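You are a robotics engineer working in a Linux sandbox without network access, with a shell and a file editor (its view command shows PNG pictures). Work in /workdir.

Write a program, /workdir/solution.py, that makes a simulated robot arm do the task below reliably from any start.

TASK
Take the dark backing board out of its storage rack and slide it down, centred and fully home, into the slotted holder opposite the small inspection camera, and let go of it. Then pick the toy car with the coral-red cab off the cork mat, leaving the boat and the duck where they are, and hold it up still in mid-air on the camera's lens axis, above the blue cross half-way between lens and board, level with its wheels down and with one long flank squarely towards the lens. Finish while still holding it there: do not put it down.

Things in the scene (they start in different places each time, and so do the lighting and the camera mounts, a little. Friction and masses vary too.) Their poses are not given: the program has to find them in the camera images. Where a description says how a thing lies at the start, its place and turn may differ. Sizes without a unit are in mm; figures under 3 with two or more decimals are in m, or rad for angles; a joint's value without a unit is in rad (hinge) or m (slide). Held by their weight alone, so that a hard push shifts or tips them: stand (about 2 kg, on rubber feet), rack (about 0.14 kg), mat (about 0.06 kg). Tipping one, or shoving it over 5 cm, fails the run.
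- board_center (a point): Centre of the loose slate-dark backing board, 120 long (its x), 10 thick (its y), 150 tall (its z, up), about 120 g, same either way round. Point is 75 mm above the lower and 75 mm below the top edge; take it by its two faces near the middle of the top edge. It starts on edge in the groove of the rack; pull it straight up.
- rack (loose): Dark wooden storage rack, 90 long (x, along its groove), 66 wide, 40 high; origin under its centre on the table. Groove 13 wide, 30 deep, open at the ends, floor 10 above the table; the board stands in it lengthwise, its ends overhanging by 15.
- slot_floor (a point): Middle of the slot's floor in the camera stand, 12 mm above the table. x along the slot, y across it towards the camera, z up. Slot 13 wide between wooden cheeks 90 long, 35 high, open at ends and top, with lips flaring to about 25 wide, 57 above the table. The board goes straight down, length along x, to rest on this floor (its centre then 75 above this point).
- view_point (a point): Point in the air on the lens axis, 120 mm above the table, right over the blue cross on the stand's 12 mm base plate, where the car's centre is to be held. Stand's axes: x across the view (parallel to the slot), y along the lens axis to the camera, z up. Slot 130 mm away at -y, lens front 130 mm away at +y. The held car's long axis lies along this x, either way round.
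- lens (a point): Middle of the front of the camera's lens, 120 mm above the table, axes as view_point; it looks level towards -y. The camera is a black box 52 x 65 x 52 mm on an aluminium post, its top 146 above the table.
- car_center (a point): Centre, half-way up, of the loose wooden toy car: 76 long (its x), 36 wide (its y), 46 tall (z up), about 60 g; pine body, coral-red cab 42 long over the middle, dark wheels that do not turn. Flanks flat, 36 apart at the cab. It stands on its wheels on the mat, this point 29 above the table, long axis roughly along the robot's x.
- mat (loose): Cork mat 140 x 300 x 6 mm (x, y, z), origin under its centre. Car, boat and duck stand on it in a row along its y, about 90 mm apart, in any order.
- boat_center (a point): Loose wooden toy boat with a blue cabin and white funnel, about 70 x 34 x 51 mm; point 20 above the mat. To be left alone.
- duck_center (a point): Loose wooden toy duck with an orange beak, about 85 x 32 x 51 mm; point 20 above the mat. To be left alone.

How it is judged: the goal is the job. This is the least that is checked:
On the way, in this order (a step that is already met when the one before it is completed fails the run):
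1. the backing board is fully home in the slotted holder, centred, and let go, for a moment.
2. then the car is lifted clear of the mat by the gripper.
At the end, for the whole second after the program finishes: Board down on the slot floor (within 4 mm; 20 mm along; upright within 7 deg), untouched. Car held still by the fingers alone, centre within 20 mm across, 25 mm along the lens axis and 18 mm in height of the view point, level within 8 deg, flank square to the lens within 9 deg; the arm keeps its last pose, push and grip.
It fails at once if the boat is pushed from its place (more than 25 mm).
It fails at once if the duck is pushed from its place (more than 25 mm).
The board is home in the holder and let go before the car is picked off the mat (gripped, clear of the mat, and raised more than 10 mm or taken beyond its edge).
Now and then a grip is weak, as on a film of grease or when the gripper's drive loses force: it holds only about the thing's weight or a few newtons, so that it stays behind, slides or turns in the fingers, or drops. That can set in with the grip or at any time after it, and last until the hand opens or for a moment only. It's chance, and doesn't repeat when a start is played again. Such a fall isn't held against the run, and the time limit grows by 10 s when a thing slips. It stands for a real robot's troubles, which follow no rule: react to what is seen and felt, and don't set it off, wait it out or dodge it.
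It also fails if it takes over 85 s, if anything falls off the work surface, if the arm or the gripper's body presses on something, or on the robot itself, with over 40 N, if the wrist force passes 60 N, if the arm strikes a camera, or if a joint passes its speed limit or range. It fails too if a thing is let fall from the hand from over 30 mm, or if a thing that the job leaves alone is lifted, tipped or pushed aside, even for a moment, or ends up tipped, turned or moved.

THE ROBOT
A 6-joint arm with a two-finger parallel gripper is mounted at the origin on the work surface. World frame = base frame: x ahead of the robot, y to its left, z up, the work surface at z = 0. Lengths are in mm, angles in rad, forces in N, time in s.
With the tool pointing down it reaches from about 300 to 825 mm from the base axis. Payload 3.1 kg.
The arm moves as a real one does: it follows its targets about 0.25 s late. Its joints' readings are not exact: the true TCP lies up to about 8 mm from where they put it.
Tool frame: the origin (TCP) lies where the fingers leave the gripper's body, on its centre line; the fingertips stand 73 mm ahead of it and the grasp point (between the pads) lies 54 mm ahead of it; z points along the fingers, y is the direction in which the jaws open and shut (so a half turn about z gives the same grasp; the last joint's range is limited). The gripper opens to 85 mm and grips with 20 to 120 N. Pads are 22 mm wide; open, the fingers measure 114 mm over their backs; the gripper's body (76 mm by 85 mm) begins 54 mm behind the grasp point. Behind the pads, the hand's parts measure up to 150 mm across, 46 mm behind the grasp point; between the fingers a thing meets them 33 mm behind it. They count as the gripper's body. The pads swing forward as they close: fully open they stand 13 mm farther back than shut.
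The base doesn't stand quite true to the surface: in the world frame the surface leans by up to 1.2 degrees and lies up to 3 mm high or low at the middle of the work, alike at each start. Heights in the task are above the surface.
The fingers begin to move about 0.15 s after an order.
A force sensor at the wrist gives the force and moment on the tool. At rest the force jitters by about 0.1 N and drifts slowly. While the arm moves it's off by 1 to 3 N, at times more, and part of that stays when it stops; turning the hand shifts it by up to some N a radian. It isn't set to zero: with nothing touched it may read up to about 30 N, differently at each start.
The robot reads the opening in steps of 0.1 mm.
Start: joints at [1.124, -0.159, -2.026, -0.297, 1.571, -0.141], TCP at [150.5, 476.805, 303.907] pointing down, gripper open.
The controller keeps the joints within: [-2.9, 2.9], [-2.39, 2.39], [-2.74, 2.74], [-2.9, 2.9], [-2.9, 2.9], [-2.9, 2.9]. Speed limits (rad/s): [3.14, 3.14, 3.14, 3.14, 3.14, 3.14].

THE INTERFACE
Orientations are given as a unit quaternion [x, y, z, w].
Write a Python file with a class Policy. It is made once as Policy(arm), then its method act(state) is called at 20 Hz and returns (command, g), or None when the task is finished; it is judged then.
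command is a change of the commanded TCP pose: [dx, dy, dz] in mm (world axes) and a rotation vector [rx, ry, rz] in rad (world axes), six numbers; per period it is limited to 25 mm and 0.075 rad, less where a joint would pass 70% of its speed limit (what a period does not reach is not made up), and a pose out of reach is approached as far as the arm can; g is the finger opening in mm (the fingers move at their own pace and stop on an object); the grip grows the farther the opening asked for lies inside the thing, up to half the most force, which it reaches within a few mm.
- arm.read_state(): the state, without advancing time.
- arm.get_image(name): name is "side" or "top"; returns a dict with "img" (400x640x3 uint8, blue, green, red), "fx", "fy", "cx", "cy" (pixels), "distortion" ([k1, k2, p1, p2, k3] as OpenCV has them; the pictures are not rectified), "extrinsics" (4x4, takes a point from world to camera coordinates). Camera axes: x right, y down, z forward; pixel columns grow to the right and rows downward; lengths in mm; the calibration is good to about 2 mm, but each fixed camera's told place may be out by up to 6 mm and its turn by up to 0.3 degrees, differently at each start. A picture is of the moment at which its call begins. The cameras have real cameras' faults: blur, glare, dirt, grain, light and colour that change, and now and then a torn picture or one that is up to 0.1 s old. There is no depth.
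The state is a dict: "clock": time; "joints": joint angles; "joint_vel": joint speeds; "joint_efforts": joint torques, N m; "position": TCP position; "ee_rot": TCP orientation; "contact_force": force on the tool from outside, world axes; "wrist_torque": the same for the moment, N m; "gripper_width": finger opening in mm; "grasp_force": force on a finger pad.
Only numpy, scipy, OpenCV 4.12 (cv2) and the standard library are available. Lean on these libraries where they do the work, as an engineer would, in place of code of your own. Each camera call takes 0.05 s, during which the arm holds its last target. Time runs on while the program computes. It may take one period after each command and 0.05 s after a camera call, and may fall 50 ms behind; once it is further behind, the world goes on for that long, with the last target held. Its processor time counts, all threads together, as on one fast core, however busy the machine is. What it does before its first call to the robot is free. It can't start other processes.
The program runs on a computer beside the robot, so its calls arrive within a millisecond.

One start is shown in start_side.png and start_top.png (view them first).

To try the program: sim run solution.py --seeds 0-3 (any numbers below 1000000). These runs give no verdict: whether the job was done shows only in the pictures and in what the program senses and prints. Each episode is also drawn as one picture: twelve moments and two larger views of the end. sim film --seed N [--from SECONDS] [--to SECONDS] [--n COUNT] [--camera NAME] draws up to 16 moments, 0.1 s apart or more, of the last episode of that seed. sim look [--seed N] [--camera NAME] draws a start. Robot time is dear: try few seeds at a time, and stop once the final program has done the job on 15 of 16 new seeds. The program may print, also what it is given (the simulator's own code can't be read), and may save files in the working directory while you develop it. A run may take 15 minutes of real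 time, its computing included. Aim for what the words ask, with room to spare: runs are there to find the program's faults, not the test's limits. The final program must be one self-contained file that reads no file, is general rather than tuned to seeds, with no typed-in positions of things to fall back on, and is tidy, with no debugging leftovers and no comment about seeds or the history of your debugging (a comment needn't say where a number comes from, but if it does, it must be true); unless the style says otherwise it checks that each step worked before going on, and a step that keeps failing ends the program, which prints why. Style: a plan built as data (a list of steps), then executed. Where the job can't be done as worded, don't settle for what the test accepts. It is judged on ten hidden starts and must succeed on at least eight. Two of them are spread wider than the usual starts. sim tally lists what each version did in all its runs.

```bash
cd /workdir; ls -la; sim --help; nproc; python3 -c "import sys; print(sys.version)"
```

View /workdir/start_side.png

View /workdir/start_top.png

```text
total 700
drwxr-xr-x  3 agent agent   4096 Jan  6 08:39 .
drwxr-xr-x 23 root  root    4096 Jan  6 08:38 ..
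drwxr-xr-x  2 agent agent   4096 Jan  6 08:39 pics
-rw-r--r--  1 agent agent 342950 Jan  1  1970 start_side.png
-rw-r--r--  1 agent agent 358861 Jan  1  1970 start_top.png
usage: sim [-h] {run,look,film,tally} ...

positional arguments:
  {run,look,film,tally}

options:
  -h, --help            show this help message and exit
4
3.13.15 (main, Aug  5 2026, 12:25:43) [GCC 15.3.0]
```

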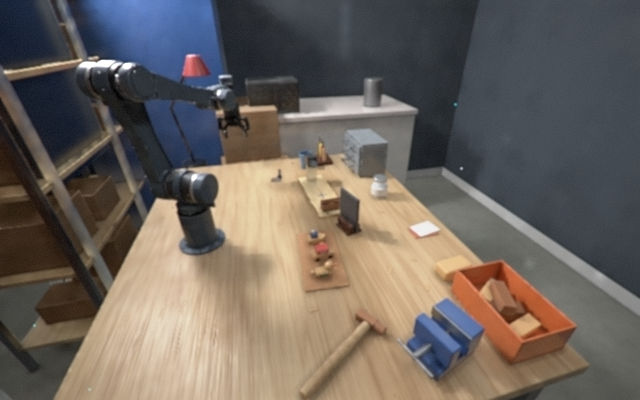

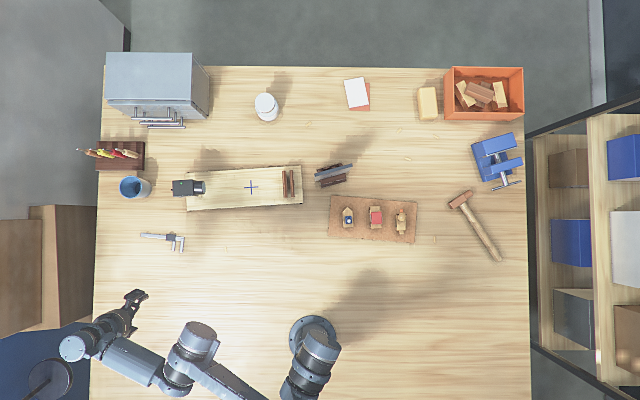

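```bash
cd /workdir; ls pics; for c in run look film tally; do sim $c --help; done; python3 -c "import cv2,scipy,numpy;print(cv2.__version__,scipy.__version__,numpy.__version__)"; pip list 2>/dev/null
```

```bash
cd /workdir; python3 -c "
import cv2
a=cv2.imread('start_top.png')[130:270,150:440];cv2.imwrite('/tmp/a.png',cv2.resize(a,None,fx=5,fy=5,interpolation=cv2.INTER_CUBIC))
a=cv2.imread('start_side.png')[140:300,260:400];cv2.imwrite('/tmp/b.png',cv2.resize(a,None,fx=6,fy=6,interpolation=cv2.INTER_CUBIC))"
```

View /tmp/a.png

View /tmp/b.png

```text
usage: sim run [-h] [--seeds SEEDS] [--film] program

positional arguments:
  program

options:
  -h, --help     show this help message and exit
  --seeds SEEDS
  --film
usage: sim look [-h] [--seed SEED] [--camera CAMERA]

options:
  -h, --help       show this help message and exit
  --seed SEED
  --camera CAMERA
usage: sim film [-h] [--seed SEED] [--from START] [--to STOP] [--n N]
                [--camera CAMERA]

options:
  -h, --help       show this help message and exit
  --seed SEED
  --from START
  --to STOP
  --n N
  --camera CAMERA
usage: sim tally [-h] [program]

positional arguments:
  program

options:
  -h, --help  show this help message and exit
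4.12.0 1.16.1 2.3.5
```

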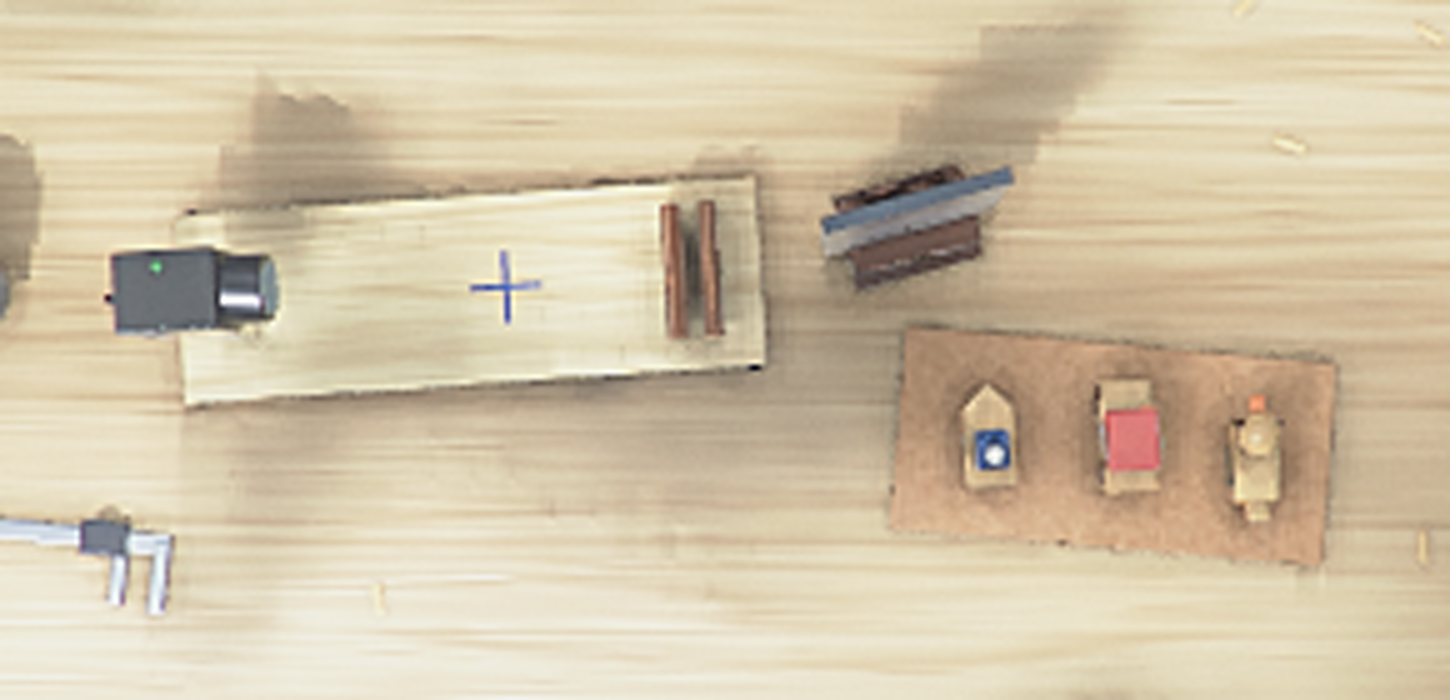

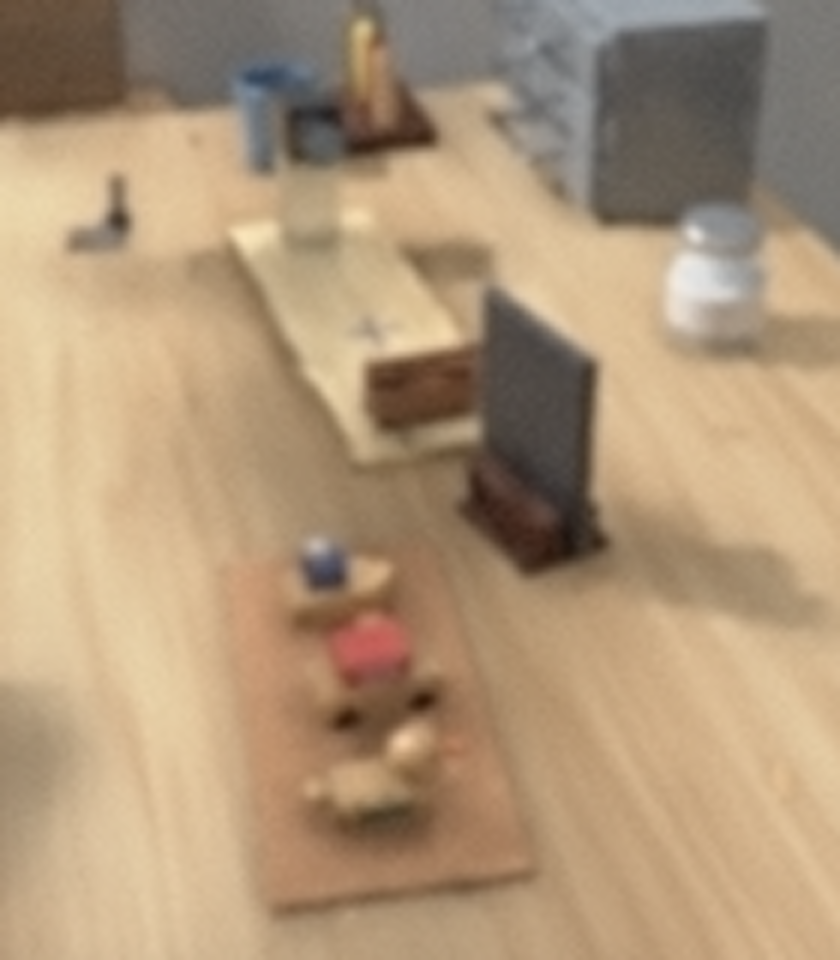

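```bash
cd /workdir; mkdir -p dev; time sim look --seed 1; sim look --seed 1 --camera top; ls -la pics
cat > dev/cap.py <<'E'
import numpy as np, pickle, time, os
class Policy:
    def __init__(s, arm):
        s.arm=arm
    def act(s, st):
        d={'state':st,'top':[s.arm.get_image('top') for _ in range(5)],'side':[s.arm.get_image('side') for _ in range(3)]}
        n=len([f for f in os.listdir('/workdir/dev') if f.endswith('.pkl')])
        pickle.dump(d,open('/workdir/dev/cap_%d.pkl'%int(time.time()*1000),'wb'))
        print(st)
        for c in('top','side'): print({k:v for k,v in d[c][0].items() if k!='img'})
        return None
E
time sim run dev/cap.py --seeds 0-1; ls dev pics
```

```text
picture: /workdir/pics/look_1.png
picture: /workdir/pics/look_2.png
total 720
drwxr-xr-x 2 agent agent   4096 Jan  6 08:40 .
drwxr-xr-x 4 agent agent   4096 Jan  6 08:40 ..
-rw-r--r-- 1 agent agent 345114 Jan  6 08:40 look_1.png
-rw-r--r-- 1 agent agent 378797 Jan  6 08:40 look_2.png
seed 0: ran (1.7 s)
  peaks (forces smoothed over 0.04 s; joint_speed as a share of its limit): {'wrist_N': 0.03, 'joint_speed': 0.0}
  printed:
    {'clock': 0.0, 'joints': array([ 1.12254748, -0.15852358, -2.02643307, -0.28921076,  1.57399605,
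           -0.14101377]), 'joint_vel': array([-0.00045362, -0.00084307,  0.00059998, -0.00040362, -0.00057643,
            0.00017234]), 'joint_efforts': array([ 7.98428297e-02, -2.41150392e+01,  2.74988726e+01, -4.61350752e+00,
           -3.92894772e-03,  5.08578806e-03]), 'position': array([150.17917523, 475.65744848, 302.17082042]), 'ee_rot': array([ 8.06973583e-01,  5.90572151e-01, -4.23884600e-03,  4.51181878e-04]), 'contact_force': array([ 2.39837239,  4.61470085, -7.72994447]), 'wrist_torque': array([ 0.11628186, -0.14477441, -0.04930462]), 'grasp_force': 0.0, 'gripper_width': 85.36200000000001}
    {'fx': 366.73, 'fy': 366.79, 'cx': 320.78, 'cy': 191.74, 'distortion': array([-3.283e-02,  3.659e-02, -2.300e-04,  3.000e-05, -1.260e-02]), 'extrinsics': array([[-7.31481437e-03, -9.99873682e-01, -1.41107890e-02,
            -2.40752503e+01],
           [-9.96816499e-01,  8.41136451e-03, -7.92850315e-02,
             5.15228462e+02],
           [ 7.93937073e-02,  1.34859120e-02, -9.96752110e-01,
             1.22652422e+03],
           [ 0.00000000e+00,  0.00000000e+00,  0.00000000e+00,
             1.00000000e+00]])}
    {'fx': 289.3555555555556, 'fy': 289.3555555555556, 'cx': 334.23333333333335, 'cy': 202.5888888888889, 'distortion': array([0., 0., 0., 0., 0.]), 'extrinsics': array([[ 9.60529036e-01, -2.78021447e-01,  9.38325615e-03,
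            -4.99787811e+02],
           [-1.29841560e-01, -4.77907005e-01, -8.68761224e-01,
             1.33808763e+02],
           [ 2.46018577e-01,  8.33252044e-01, -4.95142293e-01,
             1.08456320e+03],
           [ 0.00000000e+00,  0.00000000e+00,  0.00000000e+00,
             1.00000000e+00]])}
seed 1: ran (1.7 s)
  peaks (forces smoothed over 0.04 s; joint_speed as a share of its limit): {'wrist_N': 0.03, 'joint_speed': 0.0}
  printed:
    {'clock': 0.0, 'joints': array([ 1.12255371, -0.15851787, -2.02644176, -0.28921697,  1.57399781,
           -0.14099729]), 'joint_vel': array([-0.00091695, -0.00051646,  0.0006988 , -0.00015265,  0.00071285,
            0.00075695]), 'joint_efforts': array([ 8.25879553e-02, -2.41316390e+01,  2.75051379e+01, -4.61162758e+00,
            1.00596015e-02,  1.18105951e-02]), 'position': array([150.17555786, 475.65767676, 302.16452586]), 'ee_rot': array([ 8.06976602e-01,  5.90567995e-01, -4.24287180e-03,  4.52386005e-04]), 'contact_force': array([ 0.68859479, -4.39574329, -1.99317397]), 'wrist_torque': array([-0.04008609,  0.02198585, -0.04747081]), 'grasp_force': 0.0, 'gripper_width': 85.36200000000001}
    {'fx': 366.73, 'fy': 366.79, 'cx': 320.78, 'cy': 191.74, 'distortion': array([-3.283e-02,  3.659e-02, -2.300e-04,  3.000e-05, -1.260e-02]), 'extrinsics': array([[-2.00689961e-02, -9.99623422e-01, -1.87149341e-02,
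            -2.67169210e+00],
           [-9.95835828e-01,  2.16509064e-02, -8.85564353e-02,
             5.11207902e+02],
           [ 8.89282822e-02,  1.68597632e-02, -9.95895330e-01,
             1.24405171e+03],
           [ 0.00000000e+00,  0.00000000e+00,  0.00000000e+00,
             1.00000000e+00]])}
    {'fx': 289.3555555555556, 'fy': 289.3555555555556, 'cx': 334.23333333333335, 'cy': 202.5888888888889, 'distortion': array([0., 0., 0., 0., 0.]), 'extrinsics': array([[ 9.55345447e-01, -2.94645160e-01, -2.23451774e-02,
            -4.89004324e+02],
           [-1.67865583e-01, -4.78934989e-01, -8.61650986e-01,
             1.56173631e+02],
           [ 2.43179406e-01,  8.26925333e-01, -5.07009142e-01,
             1.08273020e+03],
           [ 0.00000000e+00,  0.00000000e+00,  0.00000000e+00,
             1.00000000e+00]])}
2 run
dev:
cap.py
cap_1799224856826.pkl
cap_1799224858430.pkl

pics:
look_1.png
look_2.png

real	0m7.288s
user	0m0.029s
sys	0m0.008s

real	0m10.802s
user	0m0.031s
sys	0m0.009s
```

```bash
cd /workdir; sed -i '/print/d' dev/cap.py; sim run dev/cap.py --seeds 2-17 | tail -2
cat > dev/load.py <<'E'
import glob,pickle,numpy as np
def caps(): return [pickle.load(open(f,'rb')) for f in sorted(glob.glob('/workdir/dev/cap_*.pkl'))]
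E
cd dev; python3 -c "
from load import *
import cv2
C=caps()
t=[cv2.resize(c['top'][0]['img'][70:310,110:510],None,fx=1.5,fy=1.5,interpolation=cv2.INTER_CUBIC) for c in C]
for k in range(2):
  cv2.imwrite('/tmp/m%d.png'%k,np.vstack([np.hstack(t[9*k+3*i:9*k+3*i+3]) for i in range(3)]))
"
```

View /tmp/m0.png

View /tmp/m1.png

```text
  peaks (forces smoothed over 0.04 s; joint_speed as a share of its limit): {'wrist_N': 0.03, 'joint_speed': 0.0}
16 run
```

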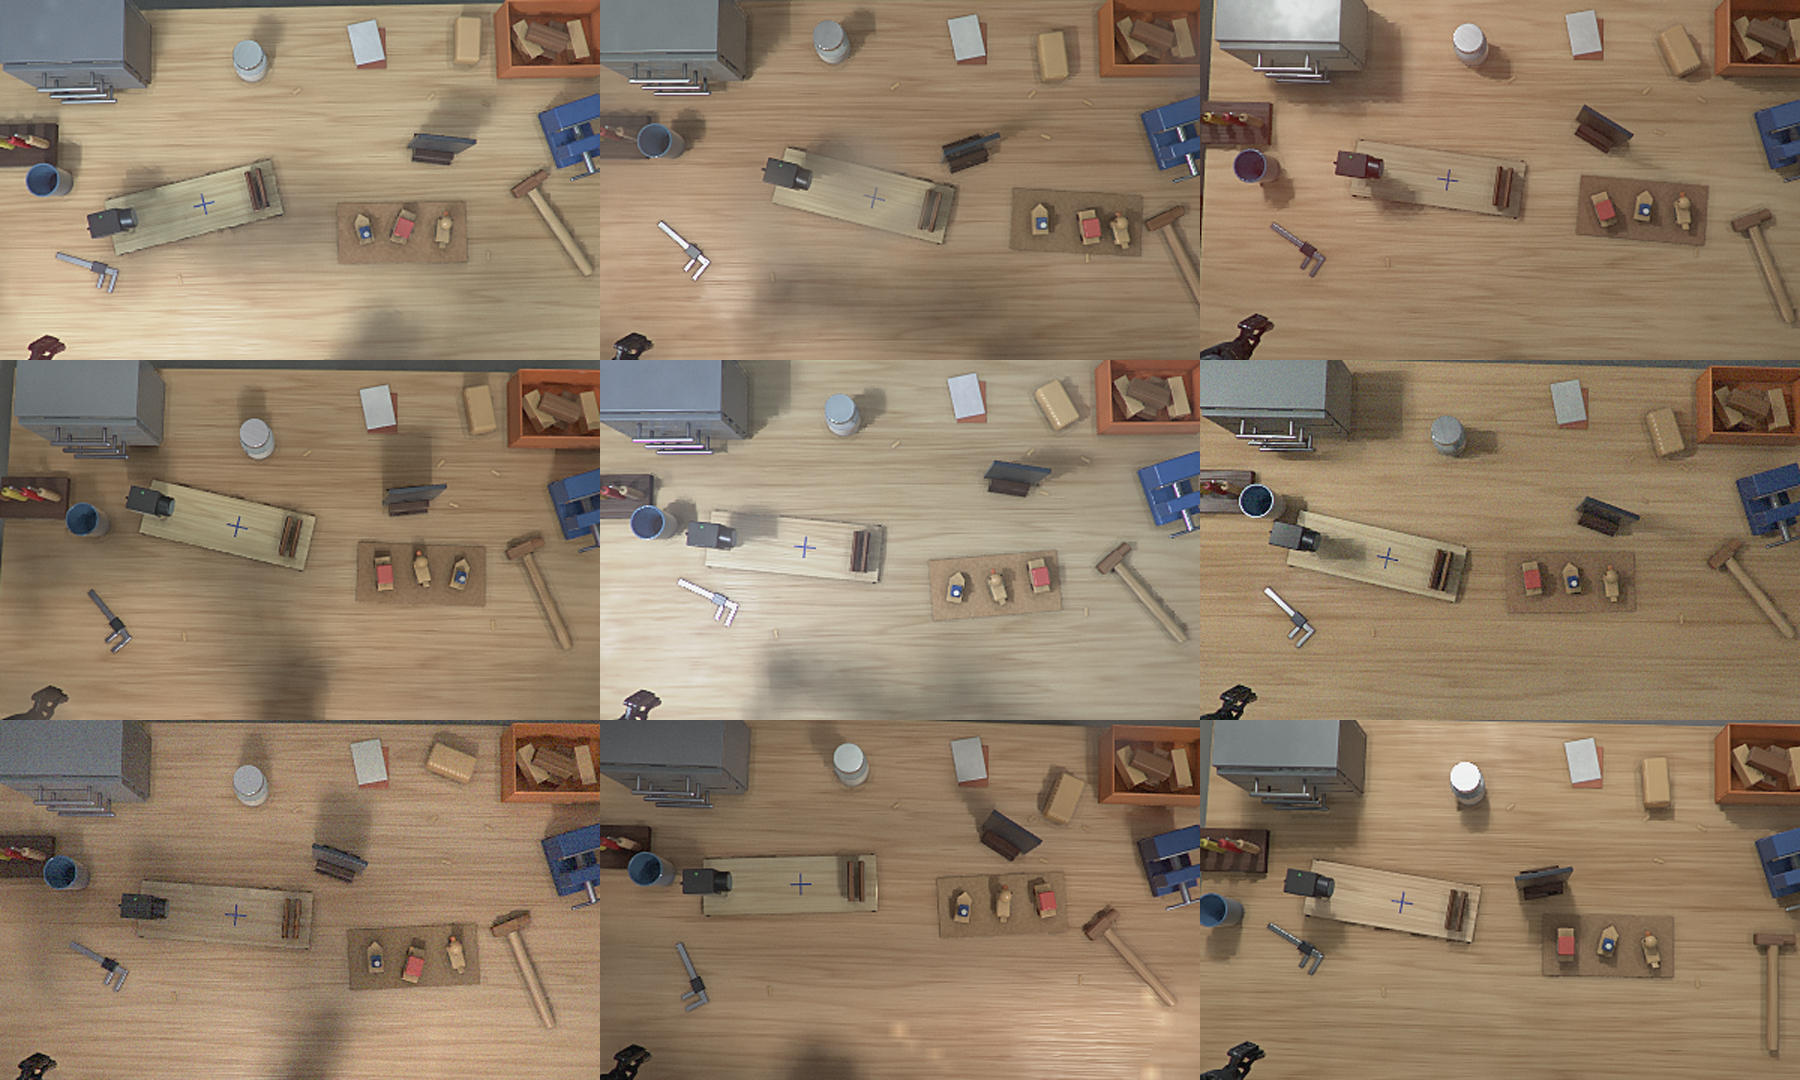

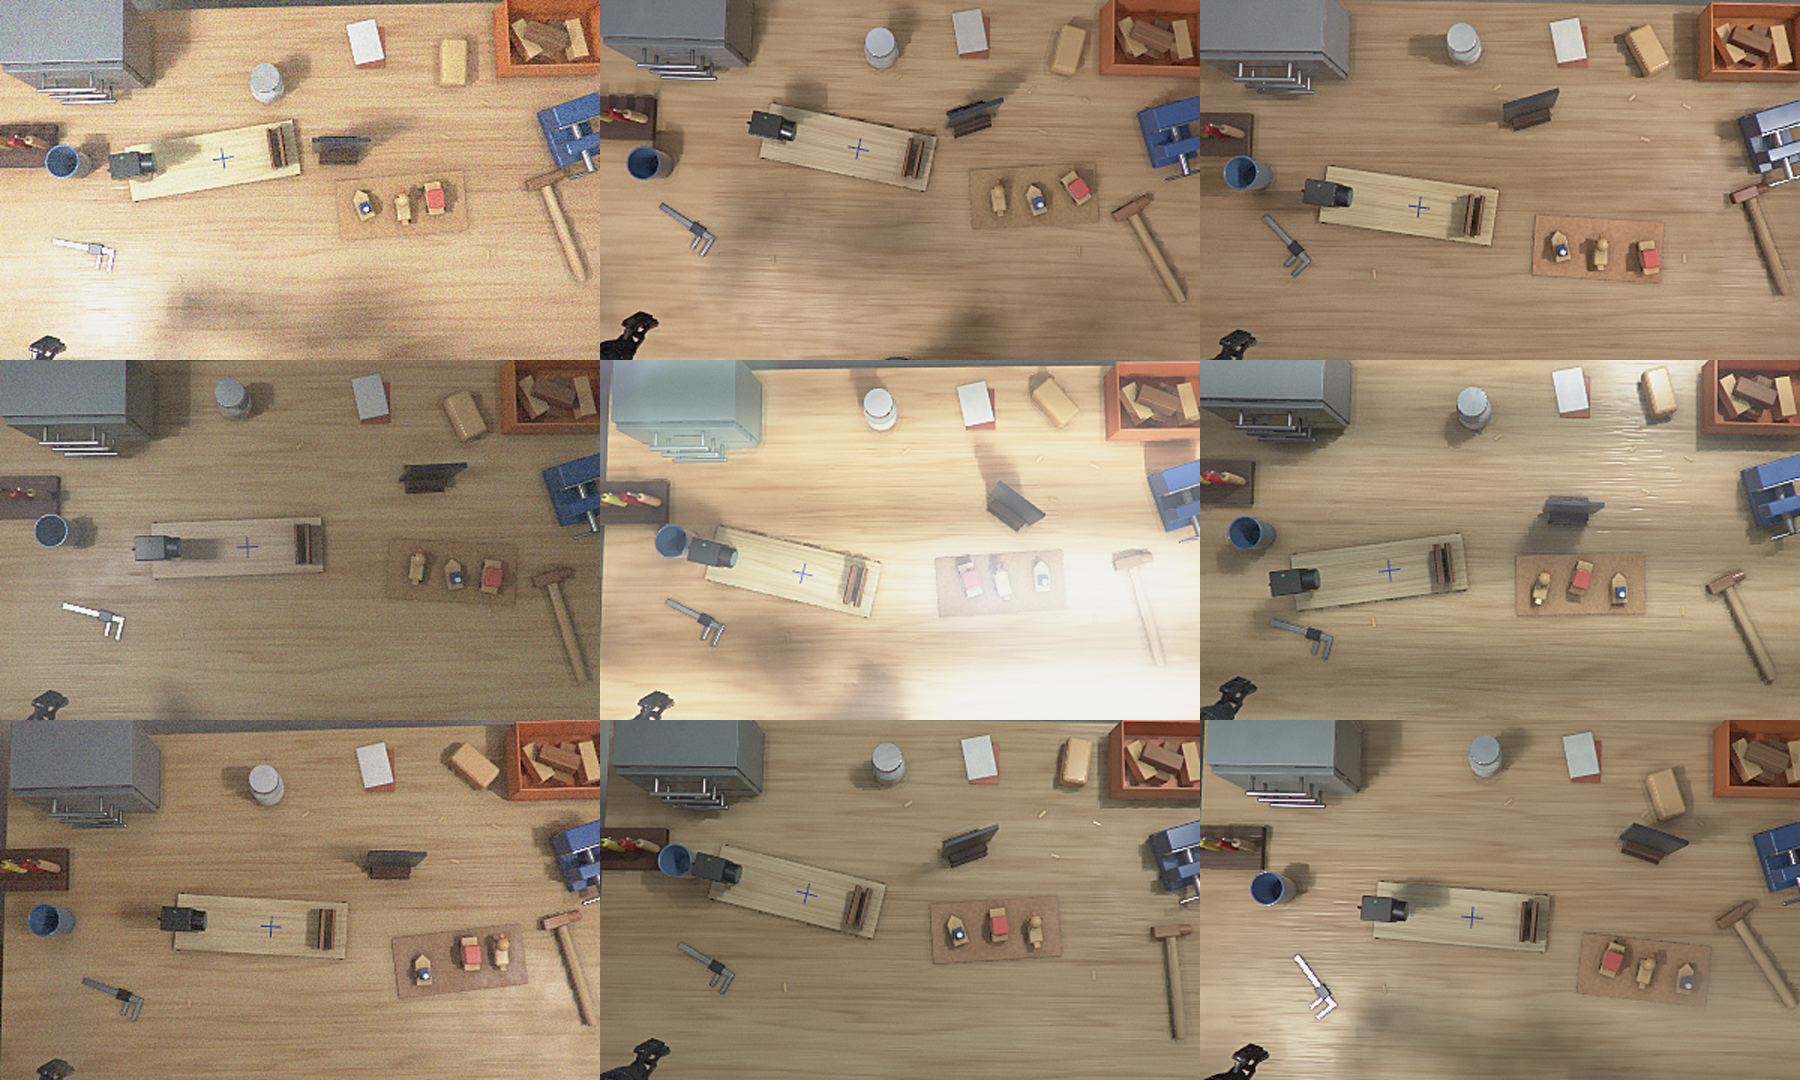

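```bash
cd /workdir/dev; cat > crops.py <<'E'
from load import *
import cv2
C=caps()
bp=[(440,147),(968,152),(1603,128),(412,497),(1017,477),(1605,515),(340,862),(1010,835),(1543,883),(340,148),(974,116),(1530,110),(430,477),(1015,505),(1572,510),(394,863),(970,845),(1650,843)]
def med(c,n): return np.median([f['img'] for f in c[n]],0).astype(np.uint8)
def st(a):
    a=a.astype(float);lo,hi=np.percentile(a,[0.5,99.5]);return (255*np.clip((a-lo)/(hi-lo),0,1)**.7).astype(np.uint8)
T=[];S=[]
for c,(u,v) in zip(C,bp):
    u=(u%600)/1.5+110;v=(v%360)/1.5+70
    f=c['top'][0];E=np.linalg.inv(f['extrinsics']);d=E[:3,:3]@[(u-f['cx'])/f['fx'],(v-f['cy'])/f['fy'],1];P=E[:3,3]+d*(85-E[2,3])/d[2]
    print(P.round())
    u=int(u);v=int(v)
    T.append(cv2.resize(st(med(c,'top')[v-25:v+25,u-30:u+30]),None,fx=5,fy=5,interpolation=cv2.INTER_CUBIC))
    f=c['side'][0];q=f['extrinsics']@[*P,1];u=int(q[0]/q[2]*f['fx']+f['cx']);v=int(q[1]/q[2]*f['fy']+f['cy'])
    S.append(cv2.resize(st(med(c,'side')[v-35:v+35,u-30:u+30]),None,fx=5,fy=5,interpolation=cv2.INTER_CUBIC))
cv2.imwrite('/tmp/m0.png',np.vstack([np.hstack(T[6*i:6*i+6]) for i in range(3)]))
cv2.imwrite('/tmp/m1.png',np.vstack([np.hstack(S[6*i:6*i+6]) for i in range(3)]))
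for c in C[:4]: print(np.linalg.inv(c['top'][0]['extrinsics'])[:3,3],np.linalg.inv(c['side'][0]['extrinsics'])[:3,3])
E
python3 crops.py
```

View /tmp/m0.png

View /tmp/m1.png

```text
[ 578. -287.   85.]
[ 575. -141.   85.]
[ 614. -192.   85.]
[ 614. -220.   85.]
[ 638. -248.   85.]
[ 576. -223.   85.]
[601. -83.  85.]
[ 659. -238.   85.]
[548. -62.  85.]
[591. -76.  85.]
[ 635. -156.   85.]
[668. -55.  85.]
[ 648. -268.   85.]
[ 586. -227.   85.]
[ 559. -145.   85.]
[ 599. -185.   85.]
[ 625. -120.   85.]
[ 627. -286.   85.]
[ 398.39414472  -34.71321767 1284.16603777] [ 230.08654503 -964.622774    672.59438562]
[ 416.03382061  -44.94678127 1263.0507859 ] [ 230.61194764 -978.71809017  657.95061314]
[ 422.81334091  -34.65740584 1290.54238195] [ 210.15317207 -954.87696353  658.89987124]
[ 399.4293837   -47.86895475 1287.3504707 ] [ 245.62864751 -991.99695043  686.79779277]
```

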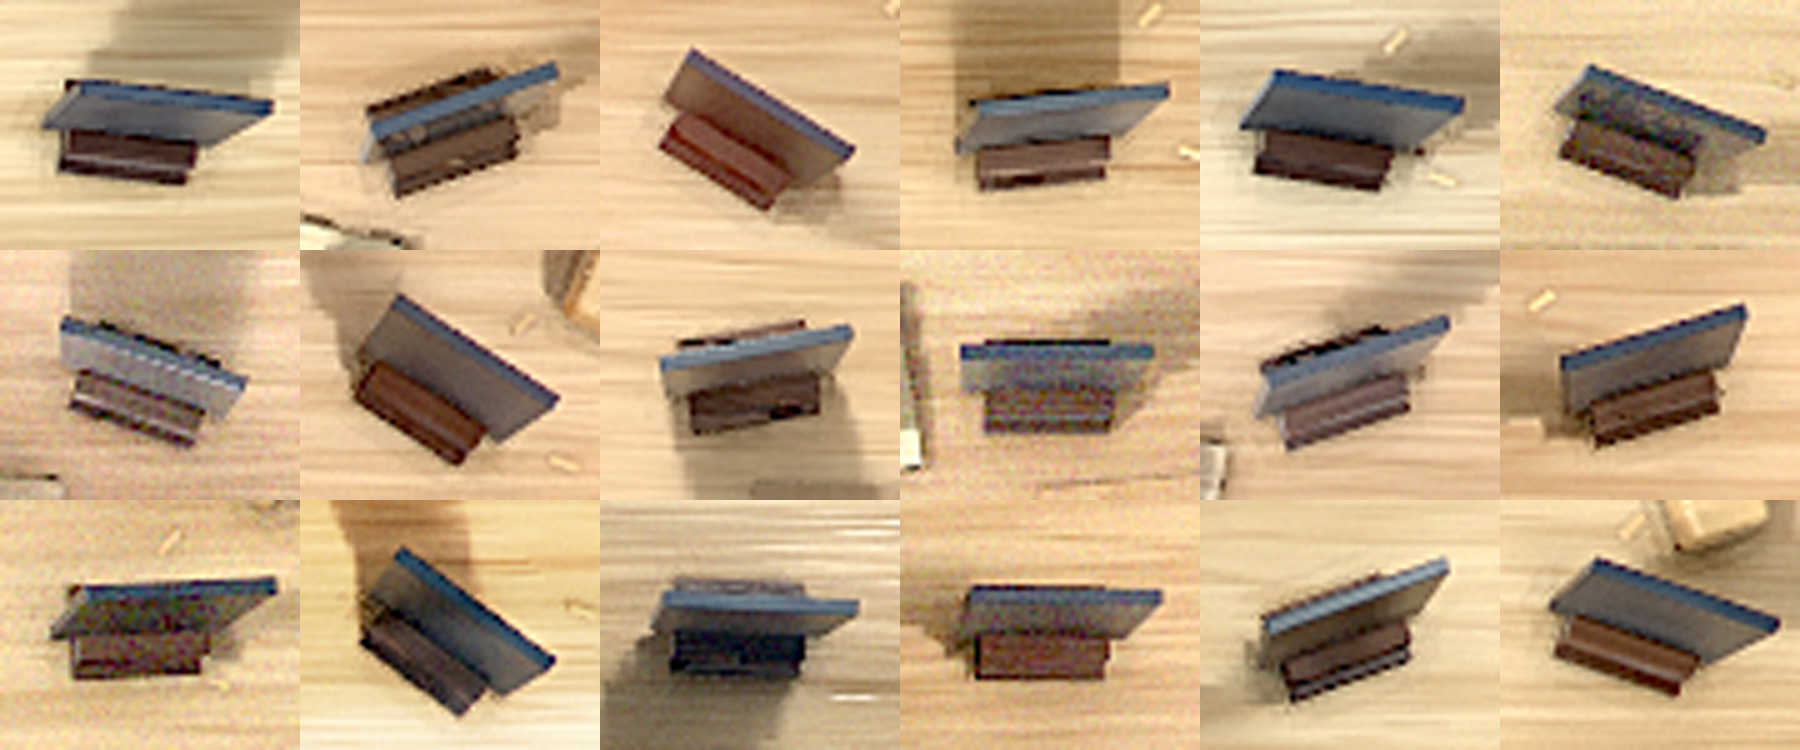

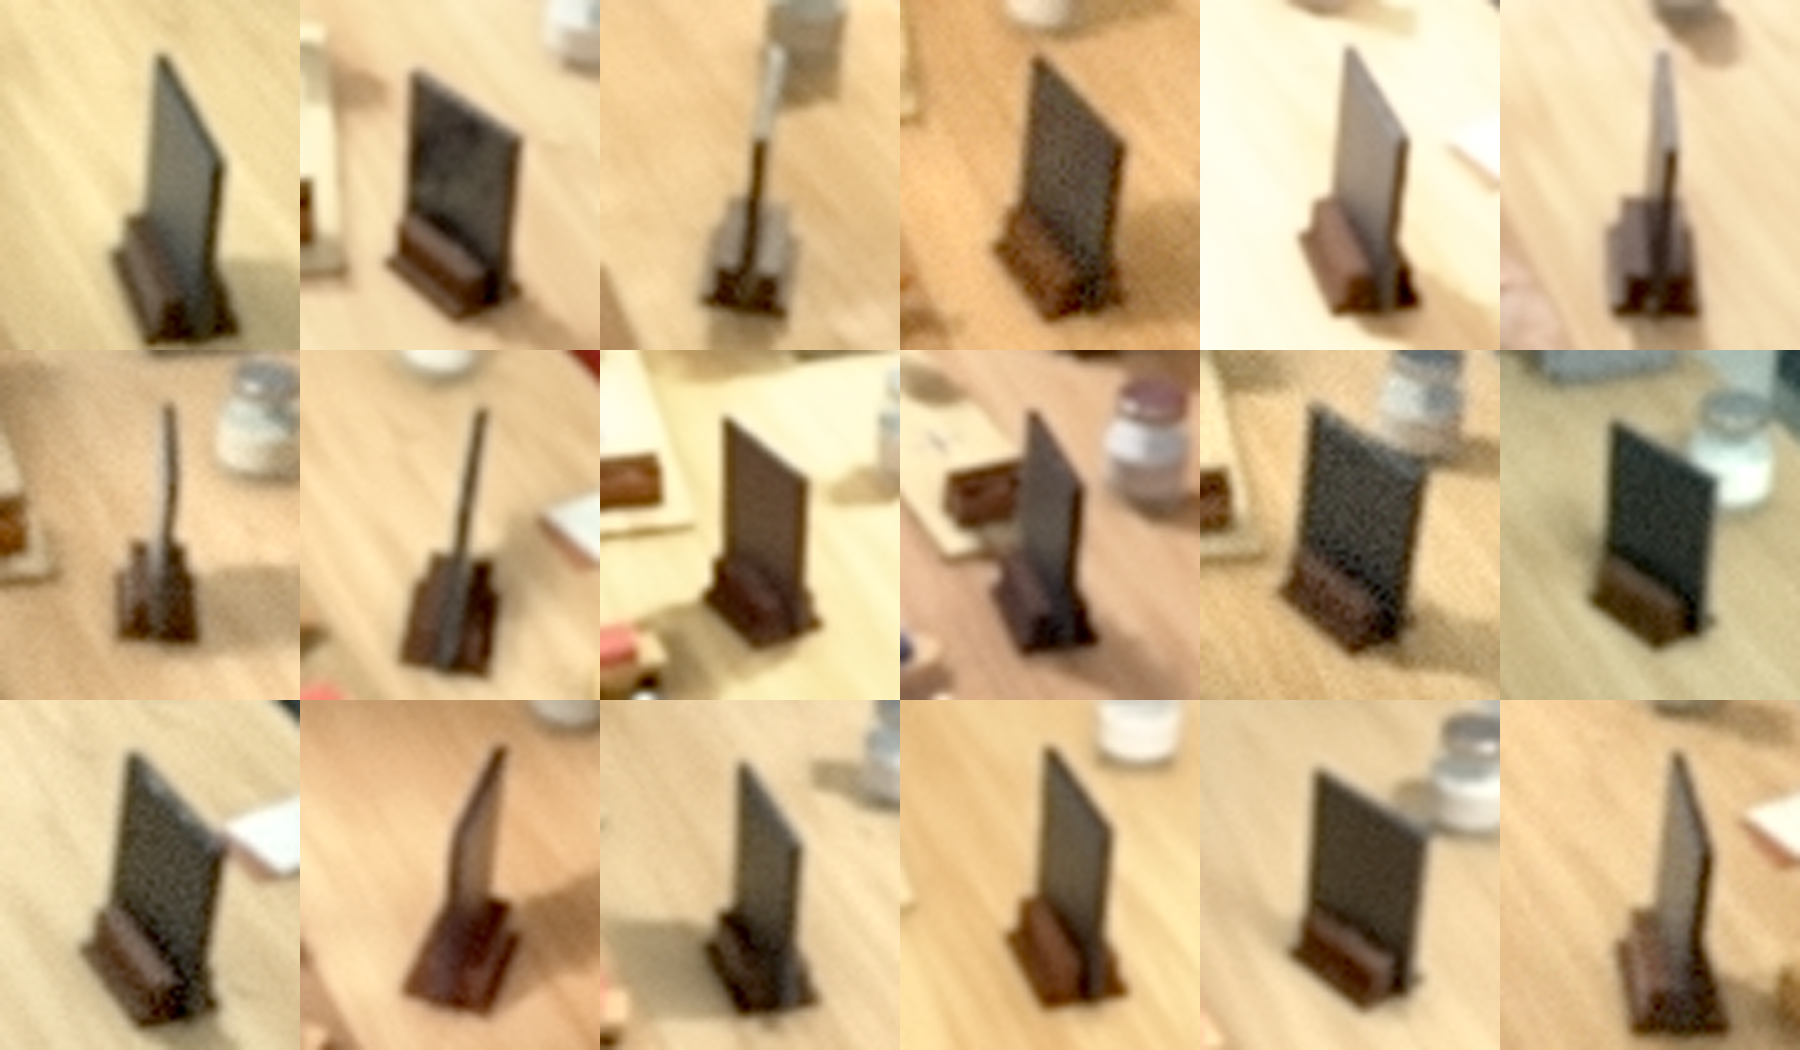

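```bash
cd /workdir/dev; cat > v0.py <<'E'
from load import *
import cv2
from scipy import ndimage as ndi
class View:
    def __init__(s,frames):
        f=frames[0]; s.img=np.median([g['img'] for g in frames],0).astype(np.float32)
        s.K=np.array([[f['fx'],0,f['cx']],[0,f['fy'],f['cy']],[0,0,1]]);s.D=np.array(f['distortion'],float);s.E=np.array(f['extrinsics'])
    def project(s,P):
        P=np.asarray(P,float);q=P@s.E[:3,:3].T+s.E[:3,3];x=q[...,0]/q[...,2];y=q[...,1]/q[...,2]
        k1,k2,p1,p2,k3=s.D;r=x*x+y*y;a=1+r*(k1+r*(k2+r*k3))
        return np.stack([s.K[0,0]*(x*a+2*p1*x*y+p2*(r+2*x*x))+s.K[0,2],s.K[1,1]*(y*a+p1*(r+2*y*y)+2*p2*x*y)+s.K[1,2]],-1)
    def plan(s,pose,z,xs,ys,img=None):
        X,Y=np.meshgrid(xs,ys,indexing='ij');c,n=np.cos(pose[2]),np.sin(pose[2])
        uv=s.project(np.stack([pose[0]+c*X-n*Y,pose[1]+n*X+c*Y,np.full(X.shape,z)],-1)).astype(np.float32)
        return cv2.remap(s.img if img is None else img,uv,None,cv2.INTER_CUBIC,borderMode=cv2.BORDER_REPLICATE)
def st(a):
    a=a.astype(float);lo,hi=np.percentile(a,[0.3,99.7]);return (255*np.clip((a-lo)/(hi-lo),0,1)**.8).astype(np.uint8)
if __name__=='__main__':
  C=caps();A=[];B=[];R=[]
  xs=np.arange(300,750,2.);ys=np.arange(-450,500,2.)
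  for c in C:
    v=View(c['top']);L=np.log(v.img+8)
    p=v.plan((0,0,0),12,xs,ys,L)
    b=p[...,0]-p[...,2]-0.5*p.mean(2)
    b=cv2.morphologyEx(b,cv2.MORPH_TOPHAT,np.ones((7,7),np.uint8))
    best=(-1,)
    for a in np.radians(np.arange(-45,45,3)):
        X,Y=np.mgrid[-30:31:2,-30:31:2];u=np.cos(a)*X+np.sin(a)*Y;w=-np.sin(a)*X+np.cos(a)*Y
        t=np.maximum(np.exp(-(u/3)**2)*(abs(w)<23),np.exp(-(w/3)**2)*(abs(u)<23)).astype(np.float32)
        m=cv2.matchTemplate(b,t,cv2.TM_CCOEFF_NORMED);i,j=np.unravel_index(m.argmax(),m.shape)
        if m[i,j]>best[0]:best=(m[i,j],xs[i+15],ys[j+15],a,m)
    m=best[4].copy();i,j=np.unravel_index(m.argmax(),m.shape);m[max(0,i-15):i+15,max(0,j-15):j+15]=0
    A.append(st(v.plan(best[1:4],12,np.arange(90,-90,-.7),np.arange(280,-200,-.8))))
    p=v.plan((0,0,0),52,xs,ys,L);r=cv2.blur(p[...,2]-p[...,1]+.5*(p[...,0]-p[...,1]),(15,15))
    r[xs>640]=0;r[:,ys>100]=0;r[:,ys<-400]=0
    i,j=np.unravel_index(r.argmax(),r.shape)
    print(np.round(best[:4],2),m.max(),xs[i],ys[j],r.max())
    B.append(st(v.plan((xs[i],ys[j],0),52,np.arange(70,-70,-.47),np.arange(70,-70,-.467))))
  cv2.imwrite('/tmp/m0.png',np.vstack([np.hstack(A[3*i:3*i+3]) for i in range(6)]))
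  cv2.imwrite('/tmp/m1.png',np.vstack([np.hstack(B[6*i:6*i+6]) for i in range(3)]))
E
python3 v0.py
```

View /tmp/m0.png

View /tmp/m1.png

```text
[9.20e-01 4.68e+02 2.50e+02 2.10e-01] 0.6007354 404.0 -206.0 0.5257715
[ 9.10e-01  4.84e+02  7.00e+01 -2.60e-01] 0.6282036 414.0 -400.0 0.4145719
[ 9.20e-01  4.98e+02  1.60e+02 -1.00e-01] 0.60855186 436.0 -202.0 0.59909815
[ 9.00e-01  5.56e+02  1.80e+02 -2.10e-01] 0.6360428 444.0 -162.0 0.5696406
[ 9.10e-01  4.98e+02  2.32e+02 -1.00e-01] 0.61150336 424.0 -300.0 0.5432676
[ 8.50e-01  4.80e+02  2.72e+02 -2.10e-01] 0.52663505 432.0 -64.0 0.6107281
[ 8.90e-01  4.86e+02  1.56e+02 -5.00e-02] 0.4717899 374.0 -248.0 0.6006026
[8.90e-01 5.48e+02 2.34e+02 5.00e-02] 0.62476194 522.0 -328.0 0.62611353
[ 9.10e-01  5.06e+02  2.62e+02 -1.60e-01] 0.6330995 412.0 -116.0 0.59048927
[8.30e-01 5.88e+02 1.98e+02 1.60e-01] 0.4758653 482.0 -288.0 0.5272954
[ 8.80e-01  5.66e+02  1.08e+02 -1.60e-01] 0.609892 484.0 -398.0 0.58354574
[ 9.00e-01  4.58e+02  2.00e+02 -1.00e-01] 0.5651369 340.0 -322.0 0.60684276
[8.90e-01 5.04e+02 1.48e+02 5.00e-02] 0.55373603 424.0 -400.0 0.43209225
[ 9.30e-01  4.42e+02  2.62e+02 -2.10e-01] 0.6230641 428.0 -126.0 0.19479594
[8.80e-01 4.18e+02 2.68e+02 1.60e-01] 0.6070902 408.0 -172.0 0.5524957
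[ 8.7e-01  4.7e+02  9.8e+01 -1.0e-01] 0.55374056 400.0 -350.0 0.50310224
[ 9.10e-01  5.20e+02  2.56e+02 -2.10e-01] 0.5975252 448.0 -190.0 0.5350128
[ 8.80e-01  4.62e+02  1.06e+02 -5.00e-02] 0.6094968 368.0 -212.0 0.58172613
```

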